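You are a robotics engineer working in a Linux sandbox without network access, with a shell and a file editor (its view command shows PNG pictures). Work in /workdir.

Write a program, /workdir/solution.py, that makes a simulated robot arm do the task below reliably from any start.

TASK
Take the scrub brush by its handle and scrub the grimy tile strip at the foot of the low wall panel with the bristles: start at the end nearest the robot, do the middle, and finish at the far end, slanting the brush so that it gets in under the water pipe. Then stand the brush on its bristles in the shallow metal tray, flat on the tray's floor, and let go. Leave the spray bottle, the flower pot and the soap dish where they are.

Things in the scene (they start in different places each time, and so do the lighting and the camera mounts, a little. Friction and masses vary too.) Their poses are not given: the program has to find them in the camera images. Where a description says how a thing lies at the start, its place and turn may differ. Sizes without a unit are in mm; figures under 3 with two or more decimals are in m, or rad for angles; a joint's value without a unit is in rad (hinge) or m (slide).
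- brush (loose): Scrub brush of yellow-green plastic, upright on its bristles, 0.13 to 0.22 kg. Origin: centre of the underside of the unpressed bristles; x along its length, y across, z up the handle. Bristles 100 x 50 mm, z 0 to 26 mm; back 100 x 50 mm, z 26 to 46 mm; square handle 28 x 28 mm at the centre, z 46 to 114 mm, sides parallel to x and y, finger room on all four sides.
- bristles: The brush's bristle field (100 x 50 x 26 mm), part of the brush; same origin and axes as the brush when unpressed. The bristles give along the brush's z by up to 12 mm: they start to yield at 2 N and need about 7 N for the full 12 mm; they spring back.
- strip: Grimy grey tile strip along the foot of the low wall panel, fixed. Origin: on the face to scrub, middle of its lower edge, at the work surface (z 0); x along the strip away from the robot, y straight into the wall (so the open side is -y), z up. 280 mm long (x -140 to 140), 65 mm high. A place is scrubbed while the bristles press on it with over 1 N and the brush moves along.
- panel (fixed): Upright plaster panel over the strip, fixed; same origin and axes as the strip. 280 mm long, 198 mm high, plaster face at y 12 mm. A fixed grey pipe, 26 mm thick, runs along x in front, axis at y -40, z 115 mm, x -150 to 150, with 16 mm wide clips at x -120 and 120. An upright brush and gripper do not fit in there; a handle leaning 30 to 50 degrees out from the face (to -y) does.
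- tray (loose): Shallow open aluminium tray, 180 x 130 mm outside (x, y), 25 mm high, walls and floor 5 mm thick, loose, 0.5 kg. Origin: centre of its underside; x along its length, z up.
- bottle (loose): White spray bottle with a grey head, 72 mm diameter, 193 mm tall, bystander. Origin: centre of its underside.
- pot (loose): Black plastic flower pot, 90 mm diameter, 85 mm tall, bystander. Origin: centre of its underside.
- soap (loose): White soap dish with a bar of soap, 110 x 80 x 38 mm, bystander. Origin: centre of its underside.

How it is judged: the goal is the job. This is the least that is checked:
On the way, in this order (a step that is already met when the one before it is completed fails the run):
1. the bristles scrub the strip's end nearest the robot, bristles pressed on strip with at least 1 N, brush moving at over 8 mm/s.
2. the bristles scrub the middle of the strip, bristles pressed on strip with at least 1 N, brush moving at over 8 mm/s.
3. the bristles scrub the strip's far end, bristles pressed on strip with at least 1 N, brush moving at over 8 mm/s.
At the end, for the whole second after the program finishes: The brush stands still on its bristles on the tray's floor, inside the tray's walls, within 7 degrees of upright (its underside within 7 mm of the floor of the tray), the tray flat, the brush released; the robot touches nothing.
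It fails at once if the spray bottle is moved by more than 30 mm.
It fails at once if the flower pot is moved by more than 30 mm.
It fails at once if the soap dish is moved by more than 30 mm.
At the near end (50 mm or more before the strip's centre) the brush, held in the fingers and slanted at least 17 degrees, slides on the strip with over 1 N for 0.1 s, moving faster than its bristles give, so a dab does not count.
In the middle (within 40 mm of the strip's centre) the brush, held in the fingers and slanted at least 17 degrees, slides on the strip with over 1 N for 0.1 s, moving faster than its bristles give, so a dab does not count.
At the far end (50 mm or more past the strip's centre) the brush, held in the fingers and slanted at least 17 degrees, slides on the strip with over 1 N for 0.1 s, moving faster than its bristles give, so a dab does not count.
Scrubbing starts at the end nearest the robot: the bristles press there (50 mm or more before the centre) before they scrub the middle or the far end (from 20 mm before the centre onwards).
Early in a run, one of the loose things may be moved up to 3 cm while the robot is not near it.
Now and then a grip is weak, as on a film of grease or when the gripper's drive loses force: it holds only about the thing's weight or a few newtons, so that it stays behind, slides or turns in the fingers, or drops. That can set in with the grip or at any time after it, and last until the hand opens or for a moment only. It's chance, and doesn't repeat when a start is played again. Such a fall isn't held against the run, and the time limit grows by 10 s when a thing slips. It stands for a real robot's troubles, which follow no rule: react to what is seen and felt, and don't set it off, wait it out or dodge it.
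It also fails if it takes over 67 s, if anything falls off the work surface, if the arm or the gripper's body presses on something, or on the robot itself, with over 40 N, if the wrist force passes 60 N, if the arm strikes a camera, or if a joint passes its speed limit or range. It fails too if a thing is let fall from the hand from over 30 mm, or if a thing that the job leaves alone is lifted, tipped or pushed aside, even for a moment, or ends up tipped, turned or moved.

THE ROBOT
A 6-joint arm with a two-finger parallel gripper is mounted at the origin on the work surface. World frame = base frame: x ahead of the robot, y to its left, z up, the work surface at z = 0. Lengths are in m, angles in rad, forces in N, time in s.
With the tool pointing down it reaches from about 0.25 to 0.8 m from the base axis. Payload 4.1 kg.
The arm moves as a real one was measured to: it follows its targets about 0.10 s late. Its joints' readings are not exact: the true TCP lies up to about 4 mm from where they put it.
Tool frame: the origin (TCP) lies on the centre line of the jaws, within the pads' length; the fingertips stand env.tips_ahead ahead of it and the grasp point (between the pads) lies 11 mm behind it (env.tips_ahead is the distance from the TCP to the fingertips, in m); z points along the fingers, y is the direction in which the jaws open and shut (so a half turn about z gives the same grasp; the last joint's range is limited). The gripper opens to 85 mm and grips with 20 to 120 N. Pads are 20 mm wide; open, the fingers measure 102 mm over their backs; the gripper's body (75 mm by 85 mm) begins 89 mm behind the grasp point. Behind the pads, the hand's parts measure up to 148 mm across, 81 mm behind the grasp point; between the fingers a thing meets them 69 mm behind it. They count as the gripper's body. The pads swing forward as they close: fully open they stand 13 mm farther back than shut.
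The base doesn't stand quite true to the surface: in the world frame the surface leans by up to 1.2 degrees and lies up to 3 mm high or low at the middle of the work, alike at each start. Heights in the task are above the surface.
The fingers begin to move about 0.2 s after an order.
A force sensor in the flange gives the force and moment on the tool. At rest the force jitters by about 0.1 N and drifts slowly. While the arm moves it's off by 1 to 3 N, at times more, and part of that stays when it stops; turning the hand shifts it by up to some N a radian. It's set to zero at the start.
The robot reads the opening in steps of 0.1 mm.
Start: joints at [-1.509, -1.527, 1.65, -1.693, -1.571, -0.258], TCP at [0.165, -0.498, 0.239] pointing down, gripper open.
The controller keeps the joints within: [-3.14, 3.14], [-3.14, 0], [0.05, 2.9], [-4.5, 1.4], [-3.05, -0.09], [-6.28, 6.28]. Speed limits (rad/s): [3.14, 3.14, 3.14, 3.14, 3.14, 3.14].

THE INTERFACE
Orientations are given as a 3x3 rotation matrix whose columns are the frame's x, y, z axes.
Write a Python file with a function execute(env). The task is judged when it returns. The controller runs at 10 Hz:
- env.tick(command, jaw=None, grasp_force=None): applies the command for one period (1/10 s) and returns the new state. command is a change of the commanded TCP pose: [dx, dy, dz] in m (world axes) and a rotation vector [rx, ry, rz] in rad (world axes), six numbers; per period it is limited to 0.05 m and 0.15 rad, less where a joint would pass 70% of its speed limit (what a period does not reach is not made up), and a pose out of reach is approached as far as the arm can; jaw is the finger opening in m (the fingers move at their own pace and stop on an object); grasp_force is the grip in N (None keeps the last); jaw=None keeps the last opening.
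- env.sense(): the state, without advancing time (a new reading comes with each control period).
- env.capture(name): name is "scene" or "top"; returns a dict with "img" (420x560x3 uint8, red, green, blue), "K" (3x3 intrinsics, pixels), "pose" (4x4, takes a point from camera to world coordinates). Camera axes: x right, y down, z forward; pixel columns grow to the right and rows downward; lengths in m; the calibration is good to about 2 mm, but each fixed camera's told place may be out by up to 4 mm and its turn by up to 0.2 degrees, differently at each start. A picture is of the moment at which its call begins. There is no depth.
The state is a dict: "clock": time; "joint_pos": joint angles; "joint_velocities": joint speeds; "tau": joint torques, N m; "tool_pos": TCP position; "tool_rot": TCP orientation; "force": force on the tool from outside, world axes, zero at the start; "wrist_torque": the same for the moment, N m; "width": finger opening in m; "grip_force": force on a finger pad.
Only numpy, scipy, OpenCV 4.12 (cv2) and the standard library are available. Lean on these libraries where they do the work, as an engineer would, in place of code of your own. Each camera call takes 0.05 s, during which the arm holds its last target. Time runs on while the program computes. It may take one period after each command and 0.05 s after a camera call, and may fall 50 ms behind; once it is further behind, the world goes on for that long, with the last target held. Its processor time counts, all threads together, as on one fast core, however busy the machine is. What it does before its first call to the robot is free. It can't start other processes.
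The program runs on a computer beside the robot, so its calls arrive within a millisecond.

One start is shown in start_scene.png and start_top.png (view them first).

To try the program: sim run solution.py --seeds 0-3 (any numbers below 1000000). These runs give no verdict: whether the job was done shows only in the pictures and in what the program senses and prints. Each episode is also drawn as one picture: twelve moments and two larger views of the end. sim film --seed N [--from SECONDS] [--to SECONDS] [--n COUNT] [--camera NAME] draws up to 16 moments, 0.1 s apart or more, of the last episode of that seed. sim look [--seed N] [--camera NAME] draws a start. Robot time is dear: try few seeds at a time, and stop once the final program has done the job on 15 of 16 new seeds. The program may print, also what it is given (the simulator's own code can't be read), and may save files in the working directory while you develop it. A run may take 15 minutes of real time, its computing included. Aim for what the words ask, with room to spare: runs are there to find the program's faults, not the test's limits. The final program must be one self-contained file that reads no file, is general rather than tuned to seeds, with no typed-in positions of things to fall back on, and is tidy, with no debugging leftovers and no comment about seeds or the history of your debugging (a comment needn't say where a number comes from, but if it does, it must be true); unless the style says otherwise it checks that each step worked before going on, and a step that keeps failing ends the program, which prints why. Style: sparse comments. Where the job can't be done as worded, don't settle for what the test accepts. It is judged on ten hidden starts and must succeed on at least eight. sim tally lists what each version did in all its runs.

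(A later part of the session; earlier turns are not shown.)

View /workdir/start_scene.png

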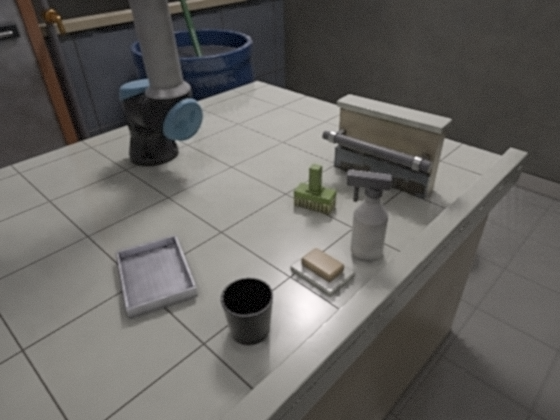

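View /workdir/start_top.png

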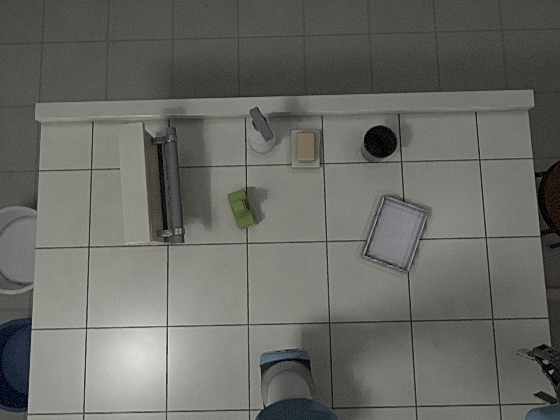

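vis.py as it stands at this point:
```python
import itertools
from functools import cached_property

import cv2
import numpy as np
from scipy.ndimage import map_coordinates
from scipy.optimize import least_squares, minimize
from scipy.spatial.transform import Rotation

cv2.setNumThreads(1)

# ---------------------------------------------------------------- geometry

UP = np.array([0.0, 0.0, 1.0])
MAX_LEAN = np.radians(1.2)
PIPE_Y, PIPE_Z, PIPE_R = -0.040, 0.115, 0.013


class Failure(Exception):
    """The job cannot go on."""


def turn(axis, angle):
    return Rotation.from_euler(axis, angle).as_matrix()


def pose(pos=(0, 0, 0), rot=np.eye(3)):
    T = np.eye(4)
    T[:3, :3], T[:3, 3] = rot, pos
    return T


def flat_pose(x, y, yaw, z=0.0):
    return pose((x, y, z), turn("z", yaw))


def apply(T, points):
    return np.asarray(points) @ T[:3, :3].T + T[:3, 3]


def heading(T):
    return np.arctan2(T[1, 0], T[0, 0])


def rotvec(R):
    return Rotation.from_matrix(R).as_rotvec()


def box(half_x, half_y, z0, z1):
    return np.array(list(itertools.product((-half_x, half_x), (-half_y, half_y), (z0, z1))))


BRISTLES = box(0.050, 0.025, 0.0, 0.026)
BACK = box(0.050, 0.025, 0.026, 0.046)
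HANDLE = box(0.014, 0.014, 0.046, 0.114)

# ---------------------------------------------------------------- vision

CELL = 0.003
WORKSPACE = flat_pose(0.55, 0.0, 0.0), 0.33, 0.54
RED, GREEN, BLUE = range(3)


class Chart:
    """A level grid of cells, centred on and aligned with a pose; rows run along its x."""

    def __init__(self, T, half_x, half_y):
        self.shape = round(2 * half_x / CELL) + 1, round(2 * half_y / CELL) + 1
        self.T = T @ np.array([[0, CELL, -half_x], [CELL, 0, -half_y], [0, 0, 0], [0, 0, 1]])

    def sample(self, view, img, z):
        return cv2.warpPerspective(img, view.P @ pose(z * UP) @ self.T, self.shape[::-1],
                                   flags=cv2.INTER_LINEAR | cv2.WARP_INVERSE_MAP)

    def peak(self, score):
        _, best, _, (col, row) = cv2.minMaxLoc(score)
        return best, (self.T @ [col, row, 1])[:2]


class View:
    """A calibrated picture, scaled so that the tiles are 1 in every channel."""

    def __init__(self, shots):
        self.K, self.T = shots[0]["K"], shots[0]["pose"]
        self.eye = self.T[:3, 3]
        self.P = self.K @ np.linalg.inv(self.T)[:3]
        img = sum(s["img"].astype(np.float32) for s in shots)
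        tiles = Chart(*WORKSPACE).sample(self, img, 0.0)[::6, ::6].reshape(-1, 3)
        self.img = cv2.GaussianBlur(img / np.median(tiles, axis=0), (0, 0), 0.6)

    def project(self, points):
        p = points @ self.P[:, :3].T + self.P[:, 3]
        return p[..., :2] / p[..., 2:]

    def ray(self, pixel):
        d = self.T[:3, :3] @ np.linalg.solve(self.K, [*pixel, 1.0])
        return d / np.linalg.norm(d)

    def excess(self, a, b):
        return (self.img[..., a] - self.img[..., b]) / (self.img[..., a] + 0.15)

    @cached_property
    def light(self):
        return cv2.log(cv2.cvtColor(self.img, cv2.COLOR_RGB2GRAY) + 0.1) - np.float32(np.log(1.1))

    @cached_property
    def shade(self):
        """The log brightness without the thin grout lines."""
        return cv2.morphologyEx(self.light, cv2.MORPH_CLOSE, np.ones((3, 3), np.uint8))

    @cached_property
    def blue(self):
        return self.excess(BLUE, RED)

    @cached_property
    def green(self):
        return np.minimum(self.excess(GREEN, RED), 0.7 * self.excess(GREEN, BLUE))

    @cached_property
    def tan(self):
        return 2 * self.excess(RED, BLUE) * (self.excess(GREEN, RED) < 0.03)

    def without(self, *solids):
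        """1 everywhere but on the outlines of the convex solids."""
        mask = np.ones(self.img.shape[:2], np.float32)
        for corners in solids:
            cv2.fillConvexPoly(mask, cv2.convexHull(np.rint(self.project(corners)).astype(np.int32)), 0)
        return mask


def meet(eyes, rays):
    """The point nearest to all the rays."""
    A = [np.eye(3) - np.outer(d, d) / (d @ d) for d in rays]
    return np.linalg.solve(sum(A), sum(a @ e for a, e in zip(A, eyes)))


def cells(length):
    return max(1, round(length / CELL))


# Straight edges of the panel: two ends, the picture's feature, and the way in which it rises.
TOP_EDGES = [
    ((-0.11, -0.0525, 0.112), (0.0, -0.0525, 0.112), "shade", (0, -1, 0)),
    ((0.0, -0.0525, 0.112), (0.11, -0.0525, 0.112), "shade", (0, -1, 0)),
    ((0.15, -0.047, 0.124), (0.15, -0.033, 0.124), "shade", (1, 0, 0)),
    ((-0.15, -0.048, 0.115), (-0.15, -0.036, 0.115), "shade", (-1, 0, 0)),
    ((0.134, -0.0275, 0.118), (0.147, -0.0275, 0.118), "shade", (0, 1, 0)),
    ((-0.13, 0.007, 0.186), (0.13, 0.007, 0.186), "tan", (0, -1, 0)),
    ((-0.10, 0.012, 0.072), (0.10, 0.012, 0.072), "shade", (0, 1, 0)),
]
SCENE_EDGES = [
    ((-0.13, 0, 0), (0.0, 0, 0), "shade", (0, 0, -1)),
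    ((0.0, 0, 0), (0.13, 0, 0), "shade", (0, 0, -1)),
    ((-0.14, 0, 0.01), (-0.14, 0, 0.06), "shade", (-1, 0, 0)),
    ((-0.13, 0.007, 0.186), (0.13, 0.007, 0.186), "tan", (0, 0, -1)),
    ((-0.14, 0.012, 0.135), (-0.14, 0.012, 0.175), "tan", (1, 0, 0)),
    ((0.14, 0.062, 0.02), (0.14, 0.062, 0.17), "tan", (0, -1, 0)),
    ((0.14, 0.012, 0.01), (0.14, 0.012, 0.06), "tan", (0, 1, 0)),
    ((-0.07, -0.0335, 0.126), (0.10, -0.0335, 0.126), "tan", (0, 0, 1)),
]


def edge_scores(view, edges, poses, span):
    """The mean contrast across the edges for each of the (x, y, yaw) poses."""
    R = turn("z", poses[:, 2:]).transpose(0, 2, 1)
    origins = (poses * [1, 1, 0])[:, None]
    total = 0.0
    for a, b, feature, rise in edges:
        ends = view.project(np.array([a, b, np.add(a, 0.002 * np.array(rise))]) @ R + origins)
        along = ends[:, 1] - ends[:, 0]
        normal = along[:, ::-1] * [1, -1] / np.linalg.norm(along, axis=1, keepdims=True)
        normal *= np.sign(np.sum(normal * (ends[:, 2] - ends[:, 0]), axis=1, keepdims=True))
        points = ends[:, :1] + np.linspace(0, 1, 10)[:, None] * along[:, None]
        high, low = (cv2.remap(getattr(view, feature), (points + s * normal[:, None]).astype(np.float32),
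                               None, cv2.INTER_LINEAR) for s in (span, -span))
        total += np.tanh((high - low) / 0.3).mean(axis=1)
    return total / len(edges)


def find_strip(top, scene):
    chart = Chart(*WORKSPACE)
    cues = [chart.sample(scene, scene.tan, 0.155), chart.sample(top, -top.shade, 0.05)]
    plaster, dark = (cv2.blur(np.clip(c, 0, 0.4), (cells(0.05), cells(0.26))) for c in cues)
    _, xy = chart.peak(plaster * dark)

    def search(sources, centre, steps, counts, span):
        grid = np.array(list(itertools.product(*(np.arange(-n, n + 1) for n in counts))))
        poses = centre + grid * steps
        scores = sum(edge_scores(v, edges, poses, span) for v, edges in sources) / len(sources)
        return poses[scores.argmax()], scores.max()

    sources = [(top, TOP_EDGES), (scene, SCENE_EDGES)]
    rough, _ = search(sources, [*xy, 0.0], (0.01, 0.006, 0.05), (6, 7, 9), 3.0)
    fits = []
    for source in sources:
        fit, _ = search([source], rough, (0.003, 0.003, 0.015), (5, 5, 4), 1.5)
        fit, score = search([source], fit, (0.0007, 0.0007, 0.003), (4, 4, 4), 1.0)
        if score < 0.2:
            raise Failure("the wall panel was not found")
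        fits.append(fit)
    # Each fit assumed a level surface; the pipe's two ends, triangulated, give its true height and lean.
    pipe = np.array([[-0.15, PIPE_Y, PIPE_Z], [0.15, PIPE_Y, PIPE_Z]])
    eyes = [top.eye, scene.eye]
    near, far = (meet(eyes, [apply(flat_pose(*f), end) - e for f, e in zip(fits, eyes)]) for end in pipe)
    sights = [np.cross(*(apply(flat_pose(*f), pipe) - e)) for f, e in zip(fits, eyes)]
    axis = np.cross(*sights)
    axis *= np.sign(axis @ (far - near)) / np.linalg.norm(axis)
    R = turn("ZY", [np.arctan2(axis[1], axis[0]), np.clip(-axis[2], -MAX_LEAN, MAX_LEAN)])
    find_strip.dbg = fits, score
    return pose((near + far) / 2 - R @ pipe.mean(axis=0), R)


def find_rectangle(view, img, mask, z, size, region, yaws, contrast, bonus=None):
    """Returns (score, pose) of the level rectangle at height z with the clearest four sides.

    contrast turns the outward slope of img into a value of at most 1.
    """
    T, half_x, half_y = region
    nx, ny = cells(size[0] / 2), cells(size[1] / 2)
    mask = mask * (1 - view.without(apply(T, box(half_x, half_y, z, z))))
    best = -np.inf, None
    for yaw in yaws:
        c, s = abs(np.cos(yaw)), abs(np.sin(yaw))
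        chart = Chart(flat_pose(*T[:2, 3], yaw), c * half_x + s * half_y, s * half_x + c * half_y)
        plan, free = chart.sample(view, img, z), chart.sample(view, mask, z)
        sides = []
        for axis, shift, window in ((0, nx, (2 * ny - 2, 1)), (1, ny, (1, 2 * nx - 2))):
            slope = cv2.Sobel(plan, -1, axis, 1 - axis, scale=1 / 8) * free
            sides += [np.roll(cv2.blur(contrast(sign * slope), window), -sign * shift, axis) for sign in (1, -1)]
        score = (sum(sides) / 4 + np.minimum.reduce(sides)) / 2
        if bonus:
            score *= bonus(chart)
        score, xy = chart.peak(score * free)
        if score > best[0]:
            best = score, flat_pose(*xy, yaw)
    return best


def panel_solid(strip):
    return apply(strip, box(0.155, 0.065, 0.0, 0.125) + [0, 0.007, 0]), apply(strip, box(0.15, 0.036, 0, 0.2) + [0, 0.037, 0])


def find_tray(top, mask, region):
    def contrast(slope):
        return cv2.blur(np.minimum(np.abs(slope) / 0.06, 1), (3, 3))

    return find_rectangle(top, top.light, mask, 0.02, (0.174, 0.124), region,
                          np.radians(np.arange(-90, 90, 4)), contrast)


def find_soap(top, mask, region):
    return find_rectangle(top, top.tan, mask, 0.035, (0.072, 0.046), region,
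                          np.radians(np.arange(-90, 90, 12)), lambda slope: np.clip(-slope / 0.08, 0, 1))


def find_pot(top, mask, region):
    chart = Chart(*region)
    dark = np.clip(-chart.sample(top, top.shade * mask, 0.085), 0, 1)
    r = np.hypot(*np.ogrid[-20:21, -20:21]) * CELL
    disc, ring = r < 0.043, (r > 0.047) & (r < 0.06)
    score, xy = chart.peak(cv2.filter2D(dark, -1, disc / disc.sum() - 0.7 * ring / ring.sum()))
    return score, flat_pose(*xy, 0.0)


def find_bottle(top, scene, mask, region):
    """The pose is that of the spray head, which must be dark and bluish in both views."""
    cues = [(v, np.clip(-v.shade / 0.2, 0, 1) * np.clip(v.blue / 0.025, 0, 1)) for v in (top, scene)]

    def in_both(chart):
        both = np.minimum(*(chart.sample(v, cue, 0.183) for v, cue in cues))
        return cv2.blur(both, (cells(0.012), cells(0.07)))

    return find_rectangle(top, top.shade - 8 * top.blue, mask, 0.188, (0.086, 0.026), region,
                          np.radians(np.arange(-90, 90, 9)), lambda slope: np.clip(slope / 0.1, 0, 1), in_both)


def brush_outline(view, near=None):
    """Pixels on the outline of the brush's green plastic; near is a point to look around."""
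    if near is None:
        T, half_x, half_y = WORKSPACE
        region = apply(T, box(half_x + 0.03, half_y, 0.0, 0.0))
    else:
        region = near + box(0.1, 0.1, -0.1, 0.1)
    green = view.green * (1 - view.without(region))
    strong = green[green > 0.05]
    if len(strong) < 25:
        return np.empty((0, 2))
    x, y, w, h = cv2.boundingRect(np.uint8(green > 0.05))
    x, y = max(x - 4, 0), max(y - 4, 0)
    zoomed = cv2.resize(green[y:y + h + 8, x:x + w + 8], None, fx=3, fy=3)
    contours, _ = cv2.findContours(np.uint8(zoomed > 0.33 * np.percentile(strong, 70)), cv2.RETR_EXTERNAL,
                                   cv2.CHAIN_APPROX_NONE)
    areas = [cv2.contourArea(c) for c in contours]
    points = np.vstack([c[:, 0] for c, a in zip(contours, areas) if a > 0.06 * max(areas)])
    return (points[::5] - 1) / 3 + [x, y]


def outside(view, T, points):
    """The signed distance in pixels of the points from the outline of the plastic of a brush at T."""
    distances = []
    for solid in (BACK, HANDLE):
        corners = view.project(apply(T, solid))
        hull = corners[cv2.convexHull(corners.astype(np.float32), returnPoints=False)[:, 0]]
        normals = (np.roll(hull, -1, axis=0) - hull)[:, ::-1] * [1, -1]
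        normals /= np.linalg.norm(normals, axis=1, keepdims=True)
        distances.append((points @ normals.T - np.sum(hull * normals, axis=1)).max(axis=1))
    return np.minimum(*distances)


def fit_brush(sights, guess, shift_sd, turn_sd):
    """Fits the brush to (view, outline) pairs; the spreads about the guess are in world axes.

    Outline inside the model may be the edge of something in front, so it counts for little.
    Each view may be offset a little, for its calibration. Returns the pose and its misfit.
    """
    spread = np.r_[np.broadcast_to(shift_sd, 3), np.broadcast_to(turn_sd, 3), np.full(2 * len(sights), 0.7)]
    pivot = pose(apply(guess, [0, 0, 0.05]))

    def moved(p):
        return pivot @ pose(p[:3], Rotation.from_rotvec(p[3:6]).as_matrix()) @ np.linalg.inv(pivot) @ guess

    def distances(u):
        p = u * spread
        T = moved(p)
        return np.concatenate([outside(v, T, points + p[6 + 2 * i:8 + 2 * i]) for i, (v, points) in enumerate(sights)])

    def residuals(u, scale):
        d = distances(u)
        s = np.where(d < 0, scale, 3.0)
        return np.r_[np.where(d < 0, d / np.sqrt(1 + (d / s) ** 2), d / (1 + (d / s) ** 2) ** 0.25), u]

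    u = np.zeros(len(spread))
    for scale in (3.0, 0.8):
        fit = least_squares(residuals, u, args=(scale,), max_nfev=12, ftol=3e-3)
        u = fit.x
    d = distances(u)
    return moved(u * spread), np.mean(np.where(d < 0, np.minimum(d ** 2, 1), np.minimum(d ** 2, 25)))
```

```bash
cd /workdir; cat > solution.py <<'E'
"""Scrub the tile strip under the pipe with the brush, then stand the brush in the tray."""
import itertools
from functools import cached_property

import cv2
import numpy as np
from scipy.optimize import least_squares
from scipy.spatial.transform import Rotation

cv2.setNumThreads(1)
inv, norm = np.linalg.inv, np.linalg.norm


class Failure(Exception):
    """The job cannot go on."""


class Setback(Exception):
    """A step went wrong and may be tried again."""


# ---------------------------------------------------------------- geometry

UP = np.array([0.0, 0.0, 1.0])


def turn(axes, angles):
    return Rotation.from_euler(axes, angles).as_matrix()


def rotvec(R):
    return Rotation.from_matrix(R).as_rotvec()


def pose(pos=(0, 0, 0), rot=np.eye(3)):
    T = np.eye(4)
    T[:3, :3], T[:3, 3] = rot, pos
    return T


def flat_pose(x, y, yaw, z=0.0):
    return pose((x, y, z), turn("z", yaw))


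def apply(T, points):
    return np.asarray(points) @ T[:3, :3].T + T[:3, 3]


def raised(T, height):
    return pose(height * UP) @ T


def heading(T):
    return np.arctan2(T[1, 0], T[0, 0])


def tilt(T):
    return np.arccos(np.clip(T[2, 2], -1, 1))


def gap(A, B):
    """The distance and the angle between two poses."""
    return norm(B[:3, 3] - A[:3, 3]), norm(rotvec(B[:3, :3] @ A[:3, :3].T))


def between(A, B, shares):
    shares = np.asarray(shares, float)[:, None]
    poses = np.tile(np.eye(4), (len(shares), 1, 1))
    poses[:, :3, :3] = Rotation.from_rotvec(shares * rotvec(B[:3, :3] @ A[:3, :3].T)).as_matrix() @ A[:3, :3]
    poses[:, :3, 3] = A[:3, 3] + shares * (B[:3, 3] - A[:3, 3])
    return poses


def eased(ticks):
    """Shares of the way, one per tick, for a smooth start and stop."""
    ticks = int(np.ceil(ticks))
    return (1 - np.cos(np.pi * np.arange(1, ticks + 1) / ticks)) / 2


def box(half_x, half_y, z0, z1, y=0.0):
    return np.array(list(itertools.product((-half_x, half_x), (y - half_y, y + half_y), (z0, z1))))


PIPE_Y, PIPE_Z = -0.040, 0.115
MAX_LEAN = np.radians(1.2)
BRUSH_HEAD = box(0.050, 0.025, 0.0, 0.046)
TRAY_FLOOR = 0.005

# ---------------------------------------------------------------- vision

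CELL = 0.003
WORKSPACE = pose((0.55, 0.0, 0.0)), 0.33, 0.54
RED, GREEN, BLUE = range(3)
# The brush's back and handle, a little undersize for their rounded edges.
PLASTIC = box(0.049, 0.024, 0.026, 0.0455), box(0.013, 0.013, 0.040, 0.113)
PLASTIC_CENTRE = np.array([0.0, 0.0, 0.052])

# Straight edges of the panel: the two ends, the picture's feature, and the way in which it rises.
TOP_EDGES = [
    ((-0.11, -0.0525, 0.112), (0.0, -0.0525, 0.112), "shade", (0, -1, 0)),
    ((0.0, -0.0525, 0.112), (0.11, -0.0525, 0.112), "shade", (0, -1, 0)),
    ((0.15, -0.047, 0.124), (0.15, -0.033, 0.124), "shade", (1, 0, 0)),
    ((-0.15, -0.048, 0.115), (-0.15, -0.036, 0.115), "shade", (-1, 0, 0)),
    ((0.134, -0.0275, 0.118), (0.147, -0.0275, 0.118), "shade", (0, 1, 0)),
    ((-0.13, 0.007, 0.186), (0.13, 0.007, 0.186), "tan", (0, -1, 0)),
    ((-0.10, 0.012, 0.072), (0.10, 0.012, 0.072), "shade", (0, 1, 0)),
]
SCENE_EDGES = [
    ((-0.13, 0, 0), (0.0, 0, 0), "shade", (0, 0, -1)),
    ((0.0, 0, 0), (0.13, 0, 0), "shade", (0, 0, -1)),
    ((-0.14, 0, 0.01), (-0.14, 0, 0.06), "shade", (-1, 0, 0)),
    ((-0.13, 0.007, 0.186), (0.13, 0.007, 0.186), "tan", (0, 0, -1)),
    ((-0.14, 0.012, 0.135), (-0.14, 0.012, 0.175), "tan", (1, 0, 0)),
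    ((0.14, 0.062, 0.02), (0.14, 0.062, 0.17), "tan", (0, -1, 0)),
    ((0.14, 0.012, 0.01), (0.14, 0.012, 0.06), "tan", (0, 1, 0)),
    ((-0.07, -0.0335, 0.126), (0.10, -0.0335, 0.126), "tan", (0, 0, 1)),
]


def cells(length):
    return max(1, round(length / CELL))


class Chart:
    """A level grid of cells, centred on and aligned with a pose; rows run along its x."""

    def __init__(self, T, half_x, half_y):
        self.shape = cells(2 * half_x) + 1, cells(2 * half_y) + 1
        self.T = T @ np.array([[0, CELL, -half_x], [CELL, 0, -half_y], [0, 0, 0], [0, 0, 1]])

    def sample(self, view, img, z):
        return cv2.warpPerspective(img, view.P @ pose(z * UP) @ self.T, self.shape[::-1],
                                   flags=cv2.INTER_LINEAR | cv2.WARP_INVERSE_MAP)

    def peak(self, score):
        _, best, _, (col, row) = cv2.minMaxLoc(score)
        return best, (self.T @ [col, row, 1])[:2]


class View:
    """The mean of some shots from one camera, scaled so that the tiles are 1 in every channel."""

    def __init__(self, shots):
        self.K, self.T = shots[0]["K"], shots[0]["pose"]
        self.eye = self.T[:3, 3]
        self.P = self.K @ inv(self.T)[:3]
        img = sum(s["img"].astype(np.float32) for s in shots)
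        tiles = Chart(*WORKSPACE).sample(self, img, 0.0)[::6, ::6].reshape(-1, 3)
        self.img = cv2.GaussianBlur(img / np.median(tiles, axis=0), (0, 0), 0.6)

    def project(self, points):
        p = points @ self.P[:, :3].T + self.P[:, 3]
        return p[..., :2] / p[..., 2:]

    def ray(self, pixel):
        return self.T[:3, :3] @ np.linalg.solve(self.K, [*pixel, 1.0])

    def without(self, *solids):
        """A mask that is 0 on the convex solids and 1 elsewhere."""
        mask = np.ones(self.img.shape[:2], np.float32)
        for corners in solids:
            cv2.fillConvexPoly(mask, cv2.convexHull(np.rint(self.project(corners)).astype(np.int32)), 0)
        return mask

    def excess(self, a, b):
        return (self.img[..., a] - self.img[..., b]) / (self.img[..., a] + 0.15)

    @cached_property
    def light(self):
        return cv2.log((cv2.cvtColor(self.img, cv2.COLOR_RGB2GRAY) + 0.1) / 1.1)

    @cached_property
    def shade(self):
        """The log brightness without the thin grout lines."""
        return cv2.morphologyEx(self.light, cv2.MORPH_CLOSE, np.ones((3, 3), np.uint8))

    @cached_property
    def blue(self):
        return self.excess(BLUE, RED)

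    @cached_property
    def green(self):
        return np.minimum(self.excess(GREEN, RED), 0.7 * self.excess(GREEN, BLUE))

    @cached_property
    def tan(self):
        return 2 * self.excess(RED, BLUE) * (self.excess(GREEN, RED) < 0.03)


def meet(eyes, rays):
    """The point nearest to all the rays."""
    A = [np.eye(3) - np.outer(d, d) / (d @ d) for d in rays]
    return np.linalg.solve(sum(A), sum(a @ e for a, e in zip(A, eyes)))


def edge_scores(view, edges, poses, span):
    """The mean contrast across the edges for each of the (x, y, yaw) poses."""
    R = turn("z", poses[:, 2:]).transpose(0, 2, 1)
    origins = (poses * [1, 1, 0])[:, None]
    total = 0.0
    for a, b, feature, rise in edges:
        ends = view.project(np.array([a, b, np.add(a, 0.002 * np.array(rise))]) @ R + origins)
        along = ends[:, 1] - ends[:, 0]
        normal = along[:, ::-1] * [1, -1] / norm(along, axis=1, keepdims=True)
        normal *= np.sign(np.sum(normal * (ends[:, 2] - ends[:, 0]), axis=1, keepdims=True))
        points = ends[:, :1] + np.linspace(0, 1, 10)[:, None] * along[:, None]
        high, low = (cv2.remap(getattr(view, feature), (points + s * normal[:, None]).astype(np.float32),
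                               None, cv2.INTER_LINEAR) for s in (span, -span))
        total += np.tanh((high - low) / 0.3).mean(axis=1)
    return total / len(edges)


def find_strip(top, scene):
    chart = Chart(*WORKSPACE)
    cues = chart.sample(scene, scene.tan, 0.155), chart.sample(top, -top.shade, 0.05)
    plaster, dark = (cv2.blur(np.clip(c, 0, 0.4), (cells(0.05), cells(0.26))) for c in cues)
    _, xy = chart.peak(plaster * dark)

    def search(sources, centre, steps, counts, span):
        poses = centre + np.array(list(itertools.product(*(range(-n, n + 1) for n in counts)))) * steps
        scores = sum(edge_scores(view, edges, poses, span) for view, edges in sources) / len(sources)
        return poses[scores.argmax()], scores.max()

    sources = [(top, TOP_EDGES), (scene, SCENE_EDGES)]
    rough, _ = search(sources, [*xy, 0.0], (0.01, 0.006, 0.05), (6, 7, 9), 3.0)
    pipe = np.array([[-0.15, PIPE_Y, PIPE_Z], [0.15, PIPE_Y, PIPE_Z]])
    rays = []
    for source in sources:
        fit, _ = search([source], rough, (0.003, 0.003, 0.015), (5, 5, 4), 1.5)
        fit, score = search([source], fit, (0.0007, 0.0007, 0.003), (4, 4, 4), 1.0)
        if score < 0.2:
            raise Failure("the wall panel was not found")
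        rays.append(apply(flat_pose(*fit), pipe) - source[0].eye)

    # Each fit assumed a level surface; triangulating the pipe gives the true height and lean.
    near, far = (meet([top.eye, scene.eye], pair) for pair in zip(*rays))
    axis = np.cross(*(np.cross(*pair) for pair in rays))
    axis *= np.sign(axis @ (far - near)) / norm(axis)
    R = turn("ZY", [np.arctan2(axis[1], axis[0]), np.clip(-axis[2], -MAX_LEAN, MAX_LEAN)])
    return pose((near + far) / 2 - R @ pipe.mean(axis=0), R)


def find_rectangle(view, img, mask, region, z, size, yaw_step, contrast, weight=None):
    """Returns (score, pose) of the level rectangle at height z with the clearest four sides.

    contrast turns the outward slope of img into a value of at most 1.
    """
    T, half_x, half_y = region
    mask = mask * (1 - view.without(apply(T, box(half_x, half_y, z, z))))
    nx, ny = cells(size[0] / 2), cells(size[1] / 2)
    best = -np.inf, None
    for yaw in np.radians(np.arange(-90, 90, yaw_step)):
        c, s = abs(np.cos(yaw)), abs(np.sin(yaw))
        chart = Chart(flat_pose(*T[:2, 3], yaw), c * half_x + s * half_y, s * half_x + c * half_y)
        plan, free = chart.sample(view, img, z), chart.sample(view, mask, z)
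        sides = []
        for axis, shift, window in ((0, nx, (2 * ny - 2, 1)), (1, ny, (1, 2 * nx - 2))):
            slope = cv2.Sobel(plan, -1, axis, 1 - axis, scale=1 / 8) * free
            sides += [np.roll(cv2.blur(contrast(sign * slope), window), -sign * shift, axis) for sign in (1, -1)]
        scores = free * (sum(sides) / 4 + np.minimum.reduce(sides)) / 2
        score, xy = chart.peak(scores * weight(chart) if weight else scores)
        if score > best[0]:
            best = score, flat_pose(*xy, yaw)
    return best


def find_tray(top, _, mask, region):
    return find_rectangle(top, top.light, mask, region, 0.02, (0.174, 0.124), 4,
                          lambda slope: cv2.blur(np.minimum(np.abs(slope) / 0.06, 1), (3, 3)))


def find_soap(top, _, mask, region):
    return find_rectangle(top, top.tan, mask, region, 0.035, (0.072, 0.046), 9,
                          lambda slope: np.clip(-slope / 0.08, 0, 1))


def find_pot(top, _, mask, region):
    chart = Chart(*region)
    dark = np.clip(-chart.sample(top, top.shade * mask, 0.085), 0, 1)
    r = np.hypot(*np.ogrid[-20:21, -20:21]) * CELL
    disc, ring = r < 0.043, (r > 0.047) & (r < 0.06)
    score, xy = chart.peak(cv2.filter2D(dark, -1, disc / disc.sum() - 0.7 * ring / ring.sum()))
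    return score, flat_pose(*xy, 0.0)


def find_bottle(top, scene, mask, region):
    """The pose is that of the spray head, which is dark and bluish in both views."""
    cues = [(v, np.clip(-v.shade / 0.2, 0, 1) * np.clip(v.blue / 0.025, least, 1))
            for v, least in ((top, 0), (scene, 0.5))]

    def in_both(chart):
        both = np.minimum(*(chart.sample(v, cue, 0.183) for v, cue in cues))
        return cv2.blur(both, (cells(0.012), cells(0.07)))

    return find_rectangle(top, top.shade - 8 * top.blue, mask, region, 0.188, (0.086, 0.026), 9,
                          lambda slope: np.clip(slope / 0.1, 0, 1), in_both)


def brush_sights(views, near=None):
    """(view, pixels on the outline of the green plastic) for each view that shows some of it."""
    T, half_x, half_y = WORKSPACE
    region = apply(T, box(half_x + 0.03, half_y, 0, 0)) if near is None else near + box(0.11, 0.11, -0.11, 0.11)
    sights = []
    for view in views:
        green = view.green * (1 - view.without(region))
        seen = np.uint8(green > 0.05)
        if seen.sum() < 40:
            continue
        level = 0.33 * np.percentile(green[seen > 0], 70)
        x, y, w, h = cv2.boundingRect(seen)
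        x, y = max(x - 4, 0), max(y - 4, 0)
        zoomed = cv2.resize(green[y:y + h + 8, x:x + w + 8], None, fx=3, fy=3)
        contours, _ = cv2.findContours(np.uint8(zoomed > level), cv2.RETR_EXTERNAL, cv2.CHAIN_APPROX_NONE)
        areas = [cv2.contourArea(c) for c in contours]
        points = np.vstack([c[:, 0] for c, area in zip(contours, areas) if area > 0.06 * max(areas)])
        sights.append((view, (points[::5] - 1) / 3 + [x, y]))
    return sights


def outside(view, T, points):
    """How many pixels the points lie outside the plastic of a brush at T."""
    distances = []
    for solid in PLASTIC:
        corners = view.project(apply(T, solid))
        hull = corners[cv2.convexHull(corners.astype(np.float32), returnPoints=False)[:, 0]]
        normals = (np.roll(hull, -1, axis=0) - hull)[:, ::-1] * [1, -1]
        normals /= norm(normals, axis=1, keepdims=True)
        distances.append((points @ normals.T - np.sum(hull * normals, axis=1)).max(axis=1))
    return np.minimum(*distances)


def rough_misfit(sights, T):
    return np.mean(np.concatenate([np.clip(outside(v, T, points), -4, 12) ** 2 for v, points in sights]))


def fit_brush(sights, guess, shift_sd, turn_sd):
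    """Returns (misfit, pose) of the brush; the spreads about the guess are in the brush's axes.

    Outline inside the model may be the edge of something in front, so it counts for little.
    Each view may be offset slightly, for its calibration.
    """
    spread = np.r_[np.broadcast_to(shift_sd, 3), np.broadcast_to(turn_sd, 3), np.full(2 * len(sights), 0.4)]

    def moved(u):
        p = u * spread
        R = Rotation.from_rotvec(p[3:6]).as_matrix()
        return guess @ pose(p[:3] + PLASTIC_CENTRE - R @ PLASTIC_CENTRE, R)

    def distances(u):
        T, offsets = moved(u), (u * spread)[6:].reshape(-1, 2)
        return np.concatenate([outside(v, T, points + offset) for (v, points), offset in zip(sights, offsets)])

    def residuals(u, scale):
        d = distances(u)
        return np.r_[np.where(d < 0, d / np.hypot(1, d / scale), d / np.hypot(1, d / 3) ** 0.5), u]

    u = np.zeros(len(spread))
    for scale in (3.0, 0.8):
        u = least_squares(residuals, u, args=(scale,), max_nfev=10, ftol=5e-3).x
    return np.mean(np.clip(distances(u), -1.5, 5) ** 2), moved(u)


def find_brush(views):
    """The pose of the brush, standing or fallen, or None if it is not seen well enough."""
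    sights = brush_sights(views)
    if not sights:
        return None
    view, points = sights[0]
    ray = view.ray(points.mean(axis=0))

    def best_fit(rests, tries, shift_sd, turn_sd):
        guesses = []
        for (R, height), yaw in itertools.product(rests, np.radians(np.arange(0, 360, 15))):
            centre = view.eye + ray * (height - view.eye[2]) / ray[2]
            guesses.append(pose(centre, turn("z", yaw) @ R) @ pose(-PLASTIC_CENTRE))
        guesses.sort(key=lambda T: rough_misfit(sights, T))
        return min((fit_brush(sights, T, shift_sd, turn_sd) for T in guesses[:tries]), key=lambda fit: fit[0])

    misfit, T = best_fit([(np.eye(3), PLASTIC_CENTRE[2])], 1, (0.02, 0.02, 0.005), (0.01, 0.01, 0.5))
    if misfit > 0.7:
        fallen = [(turn("x", 1.65), 0.022), (turn("x", 0.8), 0.055), (turn("y", 1.57), 0.05), (turn("y", 2.05), 0.043)]
        fallen_misfit, fallen_T = best_fit(fallen, 5, 0.015, 0.2)
        if fallen_misfit < misfit:
            misfit, T = fallen_misfit, fallen_T
    return T if misfit < 1.5 else None


def find_held_brush(views, expected):
    """Returns the pose of a brush that may have slid or turned between the pads, or None."""
    sights = brush_sights(views, expected[:3, 3])
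    if not sights:
        return None
    spreads = (0.003, 0.012, 0.012), (0.15, 0.01, 0.01)
    misfit, T = fit_brush(sights, expected, *spreads)
    if misfit > 0.8:
        pads = pose(GRASP_HEIGHT * UP)
        guesses = [expected @ pads @ pose(rot=turn("x", angle)) @ inv(pads) @ pose(slide * UP)
                   for angle in np.radians(np.arange(-75, 76, 15)) for slide in (-0.036, -0.018, 0.0, 0.015)]
        guesses.sort(key=lambda T: rough_misfit(sights, T))
        other_misfit, other = min((fit_brush(sights, g, *spreads) for g in guesses[:2]), key=lambda fit: fit[0])
        if other_misfit < 0.8 * misfit:
            misfit, T = other_misfit, other
    return T if misfit < 2.0 else None


# ---------------------------------------------------------------- the scene and clearances

# Each loose thing's finder, the least score at which it counts as found, and its bounding box.
THINGS = {
    "tray": (find_tray, 0.6, box(0.095, 0.07, 0, 0.025)),
    "soap": (find_soap, 0.25, box(0.055, 0.04, 0, 0.03)),
    "pot": (find_pot, 0.35, box(0.045, 0.045, 0, 0.085)),
    "bottle": (find_bottle, 0.2, box(0.043, 0.013, 0.17, 0.193)),
}

# Upright prisms with rounded corners: thing, pose on it, half sizes of the core, radius, z range.
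SOLIDS = [
    ("strip", pose((0, 0.031, 0)), (0.14, 0.031), 0.0, (0.0, 0.07)),
    ("strip", pose((0, 0.037, 0)), (0.145, 0.03), 0.0, (0.0, 0.198)),
    ("strip", pose((0, PIPE_Y, PIPE_Z), turn("y", np.pi / 2)), (0, 0), 0.016, (-0.15, 0.15)),
    ("tray", pose(), (0.09, 0.065), 0.0, (0.0, 0.025)),
    ("soap", pose(), (0.055, 0.04), 0.0, (0.0, 0.038)),
    ("pot", pose(), (0, 0), 0.045, (0.0, 0.085)),
    ("bottle", pose(), (0.015, 0), 0.036, (0.0, 0.135)),
    ("bottle", pose(), (0.033, 0.004), 0.013, (0.0, 0.193)),
]

BRUSH_SPHERES = np.array(
    [(x, y, z, 0.003) for x in np.linspace(-0.048, 0.048, 5) for y in (-0.023, 0, 0.023) for z in (0.002, 0.044)]
    + [(0, 0, z, 0.016) for z in (0.06, 0.08, 0.1)])


def hand_spheres(width, held=None):
    """(x, y, z, radius) in the tool frame, covering the hand and a brush held at the given pose."""
    finger = [(width / 2 + 0.004, -0.002, 0.011), (width / 2 + 0.006, -0.02, 0.012),
              (width / 2 + 0.014, -0.04, 0.017), (width / 4 + 0.036, -0.06, 0.017),
              (0.058, -0.08, 0.016), (0.058, -0.094, 0.016)]
    spheres = [(0, side * y, z, r) for y, z, r in finger for side in (-1, 1)]
    spheres += [(0, 0, z, 0.046) for z in np.arange(-0.115, -0.24, -0.025)] + [(0, 0, -WRIST, 0.065)]
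    if held is None:
        return np.array(spheres)
    return np.vstack([spheres, np.c_[apply(held, BRUSH_SPHERES[:, :3]), BRUSH_SPHERES[:, 3]]])


class Scene:
    def __init__(self, views, brush):
        strip = find_strip(*views)
        self.poses = {"strip": strip}
        self.panel = [apply(strip, box(0.155, 0.065, 0, 0.125, 0.007)), apply(strip, box(0.15, 0.036, 0, 0.2, 0.037))]
        known = self.panel + [apply(brush, solid * 1.15) for solid in PLASTIC]
        for name, (find, least, bounds) in THINGS.items():
            score, self.poses[name] = find(*views, views[0].without(*known), WORKSPACE)
            if score < least:
                raise Failure(f"the {name} was not found")
            known.append(apply(self.poses[name], bounds))

    def refresh(self, views):
        """Follows the loose things that are in view, in case one was moved."""
        mask = views[0].without(*self.panel)
        for name, (find, least, _) in THINGS.items():
            old = self.poses[name]
            half = 0.15 if name == "tray" else 0.1
            score, new = find(*views, mask, (pose(old[:3, 3]), half, half))
            if score > 1.2 * least and gap(old, new)[0] < 0.045:
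                self.poses[name] = new

    def clearances(self, tools, spheres, ignore=()):
        """For each tool pose, the least distance of the spheres from the things and the floor."""
        tools = np.reshape(tools, (-1, 4, 4))
        points = spheres[:, :3] @ tools[:, :3, :3].transpose(0, 2, 1) + tools[:, None, :3, 3]
        distance = np.full(points.shape[:2], np.inf) if "floor" in ignore else points[..., 2]
        for name, offset, core, radius, (z0, z1) in SOLIDS:
            if name not in ignore:
                p = apply(inv(self.poses[name] @ offset), points)
                side = norm(np.maximum(np.abs(p[..., :2]) - core, 0), axis=-1) - radius
                end = np.maximum(z0 - p[..., 2], p[..., 2] - z1)
                distance = np.minimum(distance, np.hypot(np.maximum(side, 0), np.maximum(end, 0)))
        return (distance - spheres[:, 3]).min(axis=1)

    def path_clearance(self, path, spheres, ignore=()):
        tools = []
        for A, B in zip(path, path[1:]):
            distance, angle = gap(A, B)
            tools.append(between(A, B, np.linspace(0, 1, 2 + int(distance / 0.012 + angle / 0.08))))
        return self.clearances(np.concatenate(tools), spheres, ignore).min()

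    def route(self, start, goal, spheres):
        """The lowest of some simple paths that keeps clear of everything."""
        wanted = min(0.02, self.clearances([start, goal], spheres).min() - 0.002)
        best = -np.inf, None
        for lift in (0.0, 0.03, 0.07, 0.13, 0.23):
            height = min(start[2, 3], goal[2, 3]) + lift
            A, B = (raised(T, max(0.0, height - T[2, 3])) for T in (start, goal))
            middle = between(A, B, [0.5])[0]
            inward = pose(-middle[:3, 3] * [1, 1, 0] * max(0.0, 1 - 0.4 / norm(middle[:2, 3])))
            for vias in ([], [inward @ middle], [pose(A[:3, 3], B[:3, :3])], [pose(B[:3, 3], A[:3, :3])]):
                path = [start, A, *vias, B, goal]
                clearance = self.path_clearance(path, spheres)
                if clearance >= wanted:
                    return path[1:]
                if clearance > best[0]:
                    best = clearance, path[1:]
        if best[0] < min(0.003, wanted - 0.003):
            raise Setback("there is no clear path")
        return best[1]


# ---------------------------------------------------------------- the arm

PERIOD = 0.1
WRIST = 0.27
PADS_BEHIND = 0.011
GRIP_FORCE = 80.0
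OPEN, HANDLE_WIDTH = 0.075, 0.028


def reachable(tool):
    wrist = apply(tool, -WRIST * UP)
    return -tool[2, 2] > np.cos(np.radians(68)) and 0.3 < norm(wrist[:2]) < 0.78 and norm(tool[:2, 3]) > 0.28


class Arm:
    def __init__(self, env):
        self.env = env
        self.state = env.sense()
        self.target = self.tool
        self.holding = False

    @property
    def tool(self):
        return pose(self.state["tool_pos"], self.state["tool_rot"])

    @property
    def force(self):
        return self.state["force"]

    def look(self, shots=1):
        return [View([self.env.capture(name) for _ in range(shots)]) for name in ("top", "scene")]

    def step(self, T, **gripper):
        command = np.r_[T[:3, 3] - self.target[:3, 3], rotvec(T[:3, :3] @ self.target[:3, :3].T)]
        self.state = self.env.tick(command, **gripper)
        self.target = T
        if self.holding and self.state["width"] < HANDLE_WIDTH - 0.008:
            self.holding = False
            raise Setback("the brush slipped out of the fingers")

    def wait(self, ticks):
        """Holds the target and returns the mean force."""
        forces = []
        for _ in range(ticks):
            self.step(self.target)
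            forces.append(self.force)
        return np.mean(forces, axis=0)

    def settle(self):
        for _ in range(8):
            self.wait(1)
            if np.abs(self.state["joint_velocities"]).max() < 0.015:
                break
        distance, angle = gap(self.tool, self.target)
        if distance > 0.006 or angle > 0.03:
            self.target = self.tool
            raise Setback("the arm did not reach its target")

    def move(self, goal, speed=0.3, guard=18.0):
        distance, angle = gap(self.target, goal)
        if distance < 1e-4 and angle < 1e-3:
            return
        rest = self.force
        trail = [self.target] * 3
        for T in between(self.target, goal, eased(2 + max(distance / speed, angle / 0.85) / PERIOD)):
            self.step(T)
            trail.append(T)
            if norm(self.force - rest) > guard:
                for back in trail[-2:-5:-1]:
                    self.step(back)
                raise Setback("the hand met something")

    def jaws(self, width):
        """Opens or closes, and waits for the fingers to stop."""
        self.holding = False
        self.step(self.target, jaw=width, grasp_force=GRIP_FORCE)
        self.wait(3)
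        for _ in range(20):
            before = self.state["width"]
            self.wait(1)
            if abs(self.state["width"] - before) < 0.0003:
                break


# ---------------------------------------------------------------- the job

GRASP_HEIGHT = 0.080
SLANTS = np.radians([45, 42, 48, 39])
EDGE_HEIGHT = 0.014
REACH = 0.108
SQUEEZE = 0.006
PRESS = 6.5
STROKE_SPEED = 0.07
ZONES = {"near end": (-0.15, -0.055), "middle": (-0.035, 0.035), "far end": (0.055, 0.15)}
ATTEMPTS = 6


def grasp_pose(across=False, pitch=0.0, back=0.0):
    """The tool in the brush's frame; the jaws shut along the brush's length unless across."""
    R = turn("ZXY", [0.0 if across else np.pi / 2, np.pi, pitch])
    return pose((GRASP_HEIGHT + back / 2) * UP, R) @ pose((PADS_BEHIND - back) * UP)


def backed(tool, distance):
    return tool @ pose(-distance * UP)


def half_turn(T):
    return T @ pose(rot=turn("z", np.pi))


def slanted(x, slant, y=0.0, squeeze=0.0):
    """The brush in the strip's frame, the upper edge of its bristles at y when squeezed that much."""
    edge = pose((x, y, EDGE_HEIGHT + 0.05 * np.sin(slant)), turn("x", slant))
    return edge @ pose((0, -0.025, -squeeze))


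class Job:
    def __init__(self, env):
        self.arm = Arm(env)
        views = self.arm.look(shots=2)
        self.brush = find_brush(views)
        if self.brush is None:
            raise Failure("the brush was not found")
        self.scene = Scene(views, self.brush)
        self.held = None
        self.scrubbed = False

    def run(self):
        for _ in range(ATTEMPTS):
            try:
                if self.arm.holding:
                    self.put_down()
                self.locate_brush()
                if not (self.scrubbed and self.in_tray()):
                    self.take_brush()
                    if not self.scrubbed:
                        self.scrub()
                    self.put_in_tray()
                    self.locate_brush()
                if self.in_tray():
                    return
                print("Setback: the brush does not stand in the tray")
            except Setback as setback:
                print(f"Setback: {setback}")
        raise Failure(f"the job was not done in {ATTEMPTS} attempts")

    def spheres(self):
        if self.arm.holding:
            return hand_spheres(HANDLE_WIDTH, self.held)
        return hand_spheres(OPEN)

    def travel(self, goal):
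        for T in self.scene.route(self.arm.target, goal, self.spheres()):
            self.arm.move(T)
        self.arm.settle()

    def locate_brush(self):
        """Takes the hand aside, where it hides the brush from neither camera, and looks."""
        arm = self.arm
        if arm.state["width"] < OPEN - 0.01:
            arm.jaws(OPEN)
        if arm.target[2, 3] < 0.15:
            clear = backed(arm.target, 0.07)
            if self.scene.path_clearance([arm.target, clear], self.spheres(), ["floor"]) > 0:
                arm.move(clear)
        bearing = np.arctan2(self.brush[1, 3], self.brush[0, 3])
        for side in (-0.4, 0.9) if bearing > -0.35 else (0.9, -0.5):
            spot = turn("z", bearing + side) @ [0.38, 0.0, 0.23]
            self.travel(pose(spot, turn("ZX", [np.pi / 2, np.pi])))
            views = arm.look()
            brush = find_brush(views)
            if brush is not None:
                self.brush = brush
                self.scene.refresh(views)
                return
        raise Setback("the brush is not in sight")

    def in_tray(self):
        corners = apply(inv(self.scene.poses["tray"]) @ self.brush, BRUSH_HEAD[::2])
        return (tilt(self.brush) < np.radians(5) and np.all(np.abs(corners[:, :2]) < (0.085, 0.06))
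                and abs(self.brush[2, 3] - TRAY_FLOOR) < 0.015)

    def choose_grasp(self):
        """Returns the tool pose, and whether that grasp is the one to scrub with."""
        spheres = hand_spheres(OPEN)
        pitches = np.radians([0, 25, -25, 45, -45, 35, -35, 55, -55, 65, -65])
        for margin in (0.006, 0.002):
            for back, pitch, across in itertools.product((0, 0.008, 0.014), pitches, (False, True)):
                tool = self.brush @ grasp_pose(across, pitch, back)
                if not reachable(tool) or -tool[2, 2] < np.cos(np.radians(52)):
                    continue
                if self.scene.path_clearance([backed(tool, 0.07), tool], spheres) > margin:
                    return tool if tool[0, 1] < 0 else half_turn(tool), not (back or pitch or across)
        raise Setback("there is no room to grasp the handle")

    def take_brush(self):
        """Ends with the handle in line with the fingers, standing the brush up first if need be."""
        for _ in range(3):
            tool, in_line = self.choose_grasp()
            self.pick(tool)
            if in_line:
                return
            self.put_down()
            self.locate_brush()
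        raise Setback("the handle could not be taken in line with the fingers")

    def pick(self, tool):
        arm = self.arm
        self.travel(raised(backed(tool, 0.07), 0.0))
        if any(np.mean(outside(v, self.brush, points) > 3.5) > 0.1
               for v, points in brush_sights(arm.look(), self.brush[:3, 3])):
            raise Setback("the brush has moved")
        arm.move(tool, speed=0.1, guard=10.0)
        arm.settle()
        arm.jaws(0.0)
        if abs(arm.state["width"] - HANDLE_WIDTH) > 0.005:
            raise Setback("the fingers did not close on the handle")
        arm.holding = True
        self.held = inv(tool) @ self.brush
        if self.held[1, :2].sum() > 0:
            self.held = half_turn(self.held)
        arm.move(raised(tool, 0.02), speed=0.08)
        arm.settle()
        if self.measure_held(arm.look()):
            raise Setback("the brush slid in the fingers as it was lifted")

    def measure_held(self, views):
        """Updates the brush's pose in the hand from the views and tells whether it has slipped."""
        expected = self.arm.tool @ self.held
        seen = find_held_brush(views, expected)
        if seen is None:
            return False
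        self.brush = seen
        centre = pose(PLASTIC_CENTRE)
        shift, angle = gap(expected @ centre, seen @ centre)
        if angle < np.radians(5):
            seen = pose(apply(seen, PLASTIC_CENTRE), expected[:3, :3]) @ inv(centre)
        self.held = inv(self.arm.tool) @ seen
        return shift > 0.009 or angle > np.radians(8)

    def at_strip(self, *args, **kwargs):
        return self.scene.poses["strip"] @ slanted(*args, **kwargs) @ inv(self.held)

    def plan_strokes(self):
        """The slant that gets farthest along the strip past the bystanders, and how far."""
        xs = np.arange(-REACH, REACH + 0.001, 0.004)
        for margin in (0.015, 0.007):
            plans = []
            for slant in SLANTS:
                room = np.minimum(*(self.scene.clearances([self.at_strip(x, slant, y, s) for x in xs],
                                                          self.spheres(), ["strip", "floor"])
                                    for y, s in ((0.0, SQUEEZE), (-0.008, 0.0))))
                plans.append((slant, xs[max(0, np.cumprod(room > margin).sum() - 1)]))
                if plans[-1][1] > 0.09:
                    return plans[-1]
        return max(plans, key=lambda plan: plan[1])

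    def scrub(self):
        arm = self.arm
        if self.scene.poses["strip"][:3, 0] @ (arm.target @ self.held)[:3, 0] < 0:
            self.held = half_turn(self.held)
        self.travel(self.at_strip(-REACH, SLANTS[0], y=-0.05))
        views = arm.look()
        self.scene.refresh(views)
        if self.measure_held(views):
            raise Setback("the brush slipped on the way to the wall")
        slant, far = self.plan_strokes()
        try:
            counts = self.stroke(slant, far)
        finally:
            self.leave_wall()
        views = arm.look()
        self.scene.refresh(views)
        if self.measure_held(views):
            raise Setback("the brush slipped while scrubbing")
        missed = [zone for zone, count in counts.items() if count < 3]
        if far < ZONES["far end"][0] + 0.006:
            print(f"A bystander is in the way: scrubbed only to {1000 * (far + 0.05):.0f} mm past the centre")
            missed = [zone for zone in missed if ZONES[zone][0] + 0.006 < far]
        if missed:
            raise Setback(f"the bristles did not press on the {missed[0]}")
        self.scrubbed = True

    def stroke(self, slant, far):
        """Scrubs to and fro in each zone in turn; returns the periods of pressed sliding in each."""
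        arm, strip = self.arm, self.scene.poses["strip"]
        squeeze = -0.012
        arm.move(self.at_strip(-REACH, slant, squeeze=squeeze), speed=0.08, guard=10.0)
        arm.settle()
        rest = arm.wait(2)
        handle = (arm.target @ self.held)[:3, 2]
        while (arm.force - rest) @ handle < 3.5:
            squeeze += 0.0015
            if squeeze > 0.022:
                raise Setback("the bristles did not meet the strip")
            arm.step(self.at_strip(-REACH, slant, squeeze=squeeze))
        y = first_y = (squeeze - SQUEEZE) * np.sin(slant)

        stops = np.minimum([-REACH, -0.065, -REACH, 0.035, -0.035, far, max(far - 0.043, -REACH), far], far)
        counts = dict.fromkeys(ZONES, 0)
        slack = 0
        for a, b in zip(stops, stops[1:]):
            for x in a + (b - a) * eased(2 + abs(b - a) / STROKE_SPEED / PERIOD):
                before = apply(inv(strip) @ arm.tool, self.held[:3, 3])[0]
                squeeze += np.clip(SQUEEZE - squeeze, -0.001, 0.001)
                arm.step(self.at_strip(x, slant, y - (squeeze - SQUEEZE) * np.sin(slant), squeeze))
                now = apply(inv(strip) @ arm.tool, self.held[:3, 3])[0]
                press = (rest - arm.force) @ strip[:3, 1]
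                y += np.clip(0.00015 * (PRESS - press), -0.001, 0.0005)
                slack = slack + 1 if press < 2.0 else 0
                if norm(arm.force - rest) > 25:
                    raise Setback("the brush caught on something")
                if slack > 6 or y - first_y > 0.009:
                    raise Setback("the bristles lost their pressure")
                for zone, (low, high) in ZONES.items():
                    counts[zone] += low < now < high and press > 2.5 and abs(now - before) > 0.012 * PERIOD
        return counts

    def leave_wall(self):
        """Comes off the strip, goes back along it until there is room, and draws out from under the pipe."""
        arm, strip = self.arm, self.scene.poses["strip"]
        self.brush = arm.target @ self.held
        off = backed(arm.target, 0.02)
        x = apply(inv(strip), self.brush[:3, 3])[0]
        for back in np.arange(0.0, x + REACH + 0.03, 0.03):
            along = pose(-back * strip[:3, 0]) @ off
            out = pose(-0.07 * strip[:3, 1]) @ along
            room = self.scene.clearances(between(along, out, [0.5, 1]), self.spheres(), ["strip", "floor"])
            if room.min() > 0.025:
                break
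        for T in (off, along, out):
            arm.move(T, speed=0.15, guard=30.0)
        arm.settle()

    def can_stand(self, place, margin, ignore):
        tool = place @ inv(self.held)
        return (reachable(tool) and self.scene.clearances(tool, self.spheres(), ignore)[0] > margin
                and self.scene.path_clearance([tool, backed(tool, 0.07)], hand_spheres(OPEN), ignore) > margin)

    def put_down(self):
        """Stands the brush on a free spot, so that it can be grasped afresh."""
        self.measure_held(self.arm.look())
        now = self.arm.target @ self.held
        offsets = np.arange(-0.25, 0.251, 0.05)
        places = [flat_pose(now[0, 3] + dx, now[1, 3] + dy, heading(now) + yaw)
                  for dx in offsets for dy in offsets for yaw in np.radians([0, 40, -40, 80, -80, 120, -120])]
        places.sort(key=lambda T: norm(T[:2, 3] - now[:2, 3]) - 0.05 * np.sum(T[:3, :3] * now[:3, :3]))
        for place in places:
            regrasp = place @ grasp_pose()
            if (0.36 < norm(place[:2, 3]) < 0.62 and self.can_stand(place, 0.025, ["floor"])
                    and self.scene.clearances(regrasp, hand_spheres(OPEN), ["floor"])[0] > 0.025):
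                return self.stand(place, 0.025)
        raise Failure("there is no free spot to stand the brush on")

    def put_in_tray(self):
        tray = raised(self.scene.poses["tray"], TRAY_FLOOR)
        if tray[:3, 0] @ (self.arm.target @ self.held)[:3, 0] < 0:
            tray = half_turn(tray)
        for margin, x, yaw in itertools.product((0.02, 0.008), (0, -0.015, 0.015), (0, 0.4, -0.4)):
            place = tray @ flat_pose(x, 0, yaw)
            if self.can_stand(place, margin, ["floor", "tray"]):
                return self.stand(place, 0.04)
        raise Setback("there is no room for the hand over the tray")

    def stand(self, place, hover):
        """Lowers the brush upright until its bristles bear, and lets go."""
        arm = self.arm
        for _ in range(3):
            tool = raised(place, hover) @ inv(self.held)
            if not reachable(tool):
                raise Setback("the brush has turned too far in the fingers")
            self.travel(tool)
            if not self.measure_held(arm.look()):
                break
        tool = place @ inv(self.held)
        height = 0.022
        arm.move(raised(tool, height), speed=0.08, guard=8.0)
        arm.settle()
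        rest = arm.wait(1)
        while (arm.force - rest)[2] < 3.8 and height > -0.02:
            height -= 0.0025
            arm.step(raised(tool, height))
        if height > 0.009:
            arm.move(raised(tool, hover))
            raise Setback("the brush came down on something")
        arm.move(raised(tool, height + 0.005))
        self.brush = place
        arm.jaws(OPEN)


def execute(env):
    try:
        Job(env).run()
        print("Done: the brush stands in the tray.")
    except Failure as failure:
        print(f"Stopped: {failure}.")
E
cat > dbg.py <<'E'

import pickle as _pk, time as _t, builtins as _b, os as _os
_ex=execute
_L={'st':[],'im':[],'ev':[]}
def _wrap(cls,name,show=None):
    f=getattr(cls,name)
    def g(self,*a,**k):
        t0=_E.t
        r=f(self,*a,**k)
        _L['ev'].append((name,t0,_E.t))
        if show: print(f'[{t0:.1f}-{_E.t:.1f}] {name}',show(self,r))
        return r
    setattr(cls,name,g)
class _Env:
    def __init__(s,e): s.e=e; s.t=0; s.tips_ahead=e.tips_ahead
    def sense(s): return s.e.sense()
    def tick(s,c,**k):
        k=_inject(s,k)
        r=s.e.tick(c,**k); s.t=r['clock']; s.last=r; _L['st'].append((np.array(c),k,r)); return r
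    def capture(s,n):
        r=s.e.capture(n); _L['im'].append((s.t,n,r)); return r
def _inject(s,k): return k
_r=lambda a:np.round(np.array(a)*1000).astype(int).tolist()
_fh=find_held_brush
def find_held_brush(v,e):
    T=_fh(v,e)
    _L.setdefault('held',[]).append((len(_L['im']),e,T))
    if T is None: print(f'  {_E.t:.1f} held: not seen')
    else:
        D=inv(e@pose(PLASTIC_CENTRE))@T@pose(PLASTIC_CENTRE); print(f'  {_E.t:.1f} held d',_r(D[:3,3]),np.degrees(rotvec(D[:3,:3])).round(1))
    return T
_fb=find_brush
def find_brush(v):
    T=_fb(v); _L.setdefault('free',[]).append((len(_L['im']),T,T)); return T
_rf=Scene.refresh
def _refresh(self,v):
    old=dict(self.poses); _rf(self,v)
    for n in THINGS:
        if old[n] is self.poses[n]: print(f'  {_E.t:.1f} {n} unseen')
        elif gap(old[n],self.poses[n])[0]>.006: print(f'  {_E.t:.1f} {n} moved',_r(self.poses[n][:2,3]-old[n][:2,3]))
Scene.refresh=_refresh
_wrap(Job,'locate_brush',lambda s,r:(_r(s.brush[:3,3]),'tilt',int(np.degrees(tilt(s.brush))),'in tray',_r((inv(s.scene.poses['tray'])@s.brush)[:3,3])))
_wrap(Job,'choose_grasp',lambda s,r:r[1])
_wrap(Job,'pick',lambda s,r:(s.arm.state['width'],round(s.arm.state['grip_force'])))
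_wrap(Job,'plan_strokes',lambda s,r:(int(np.degrees(r[0])+.5),_r(r[1])))
_wrap(Job,'stroke',lambda s,r:{k:int(v) for k,v in r.items()})
_wrap(Job,'stand',lambda s,r:_r((s.arm.target@s.held)[:3,3]))
_wrap(Job,'leave_wall')
_ji=Job.__init__
def _init(self,env):
    _L['job']=self; _ji(self,env)
Job.__init__=_init
def execute(env):
    global _E
    _E=_Env(env)
    try: _ex(_E)
    finally:
        j=_L.pop('job'); _L['poses']=j.scene.poses if hasattr(j,'scene') else None; _L['heldT']=getattr(j,'held',None)
        f=f'/workdir/logs/{_t.time_ns()%10**12}.pkl'; print('log',f,'t',round(_E.t,1)); _pk.dump(_L,open(f,'wb'))
E
mkdir -p logs; cat > go.sh <<'E'
#!/bin/bash
cd /workdir; cat solution.py dbg.py $2 > dev.py; sim run dev.py --seeds $1
E
chmod +x go.sh
python3 - <<'E'
import numpy as np
q=[-1.509096, -1.527096,  1.649604, -1.6932  , -1.5708  , -0.258108]
a=[0,-.425,-.3922,0,0,0];d=[.1625,0,0,.1333,.0997,.0996];al=[np.pi/2,0,0,np.pi/2,-np.pi/2,0]
T=np.diag([-1,-1,1,1.])
for i in range(6):
    c,s,ca,sa=np.cos(q[i]),np.sin(q[i]),np.cos(al[i]),np.sin(al[i])
    T=T@np.array([[c,-s*ca,s*sa,a[i]*c],[s,c*ca,-c*sa,a[i]*s],[0,sa,ca,d[i]],[0,0,0,1]]);print(T[:3,3].round(3))
E
./go.sh 0
```

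```text
[0.    0.    0.162]
[ 0.001 -0.019  0.587]
[ 0.025 -0.407  0.539]
[ 0.158 -0.399  0.539]
[ 0.164 -0.498  0.539]
[ 0.164 -0.498  0.44 ]
seed 0: ran (56.58 s, 1.07 s of it while the program computed)
  peaks (forces smoothed over 0.04 s; joint_speed as a share of its limit): {'wrist_N': 7.67, 'joint_speed': 0.5}
  printed:
    [0.0-4.6] locate_brush ([503, -25, 4], 'tilt', 0, 'in tray', [-117, 236, 4])
    [4.6-4.6] choose_grasp True
      11.4 held d [2, -5, 4] [-3.1 -0.2 -0. ]
    [4.6-11.4] pick (0.025619, 80)
      13.8 tray moved [-4, 8]
      13.8 held d [-1, 10, -4] [-1.1 -0.  -0.2]
    Setback: the brush slipped on the way to the wall
      13.8 held d [0, 0, -1] [-0.8  0.2 -0.2]
      15.7 held d [1, -5, 3] [-2.6 -0.1 -0. ]
    [13.8-18.3] stand [421, 147, 5]
    [18.3-22.8] locate_brush ([421, 148, 5], 'tilt', 0, 'in tray', [-280, 344, 5])
    [22.8-22.8] choose_grasp True
      29.5 held d [1, 0, 2] [-3.4 -0.  -0. ]
    [22.8-29.5] pick (0.025619, 81)
      31.4 held d [0, 5, -3] [-1.3 -0.  -0.2]
    [31.4-31.4] plan_strokes (45, 108)
    [31.4-43.3] stroke {'near end': 23, 'middle': 31, 'far end': 24}
      45.1 tray moved [-14, -14]
      45.1 soap moved [6, 3]
      45.1 held d [0, 2, 2] [-3.2  0.2 -0. ]
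      47.6 held d [-1, -7, -3] [-1.3 -0.2  0.1]
    [45.1-50.7] stand [506, -294, 2]
      55.0 tray moved [17, 19]
      55.0 soap moved [-5, -5]
    [50.7-55.0] locate_brush ([505, -295, 5], 'tilt', 0, 'in tray', [-9, -25, 5])
    Done: the brush stands in the tray.
    log /workdir/logs/3375453732.pkl t 55.0
seed 0 drawn, picture: /workdir/pics/film_31_0.png
1 run
```

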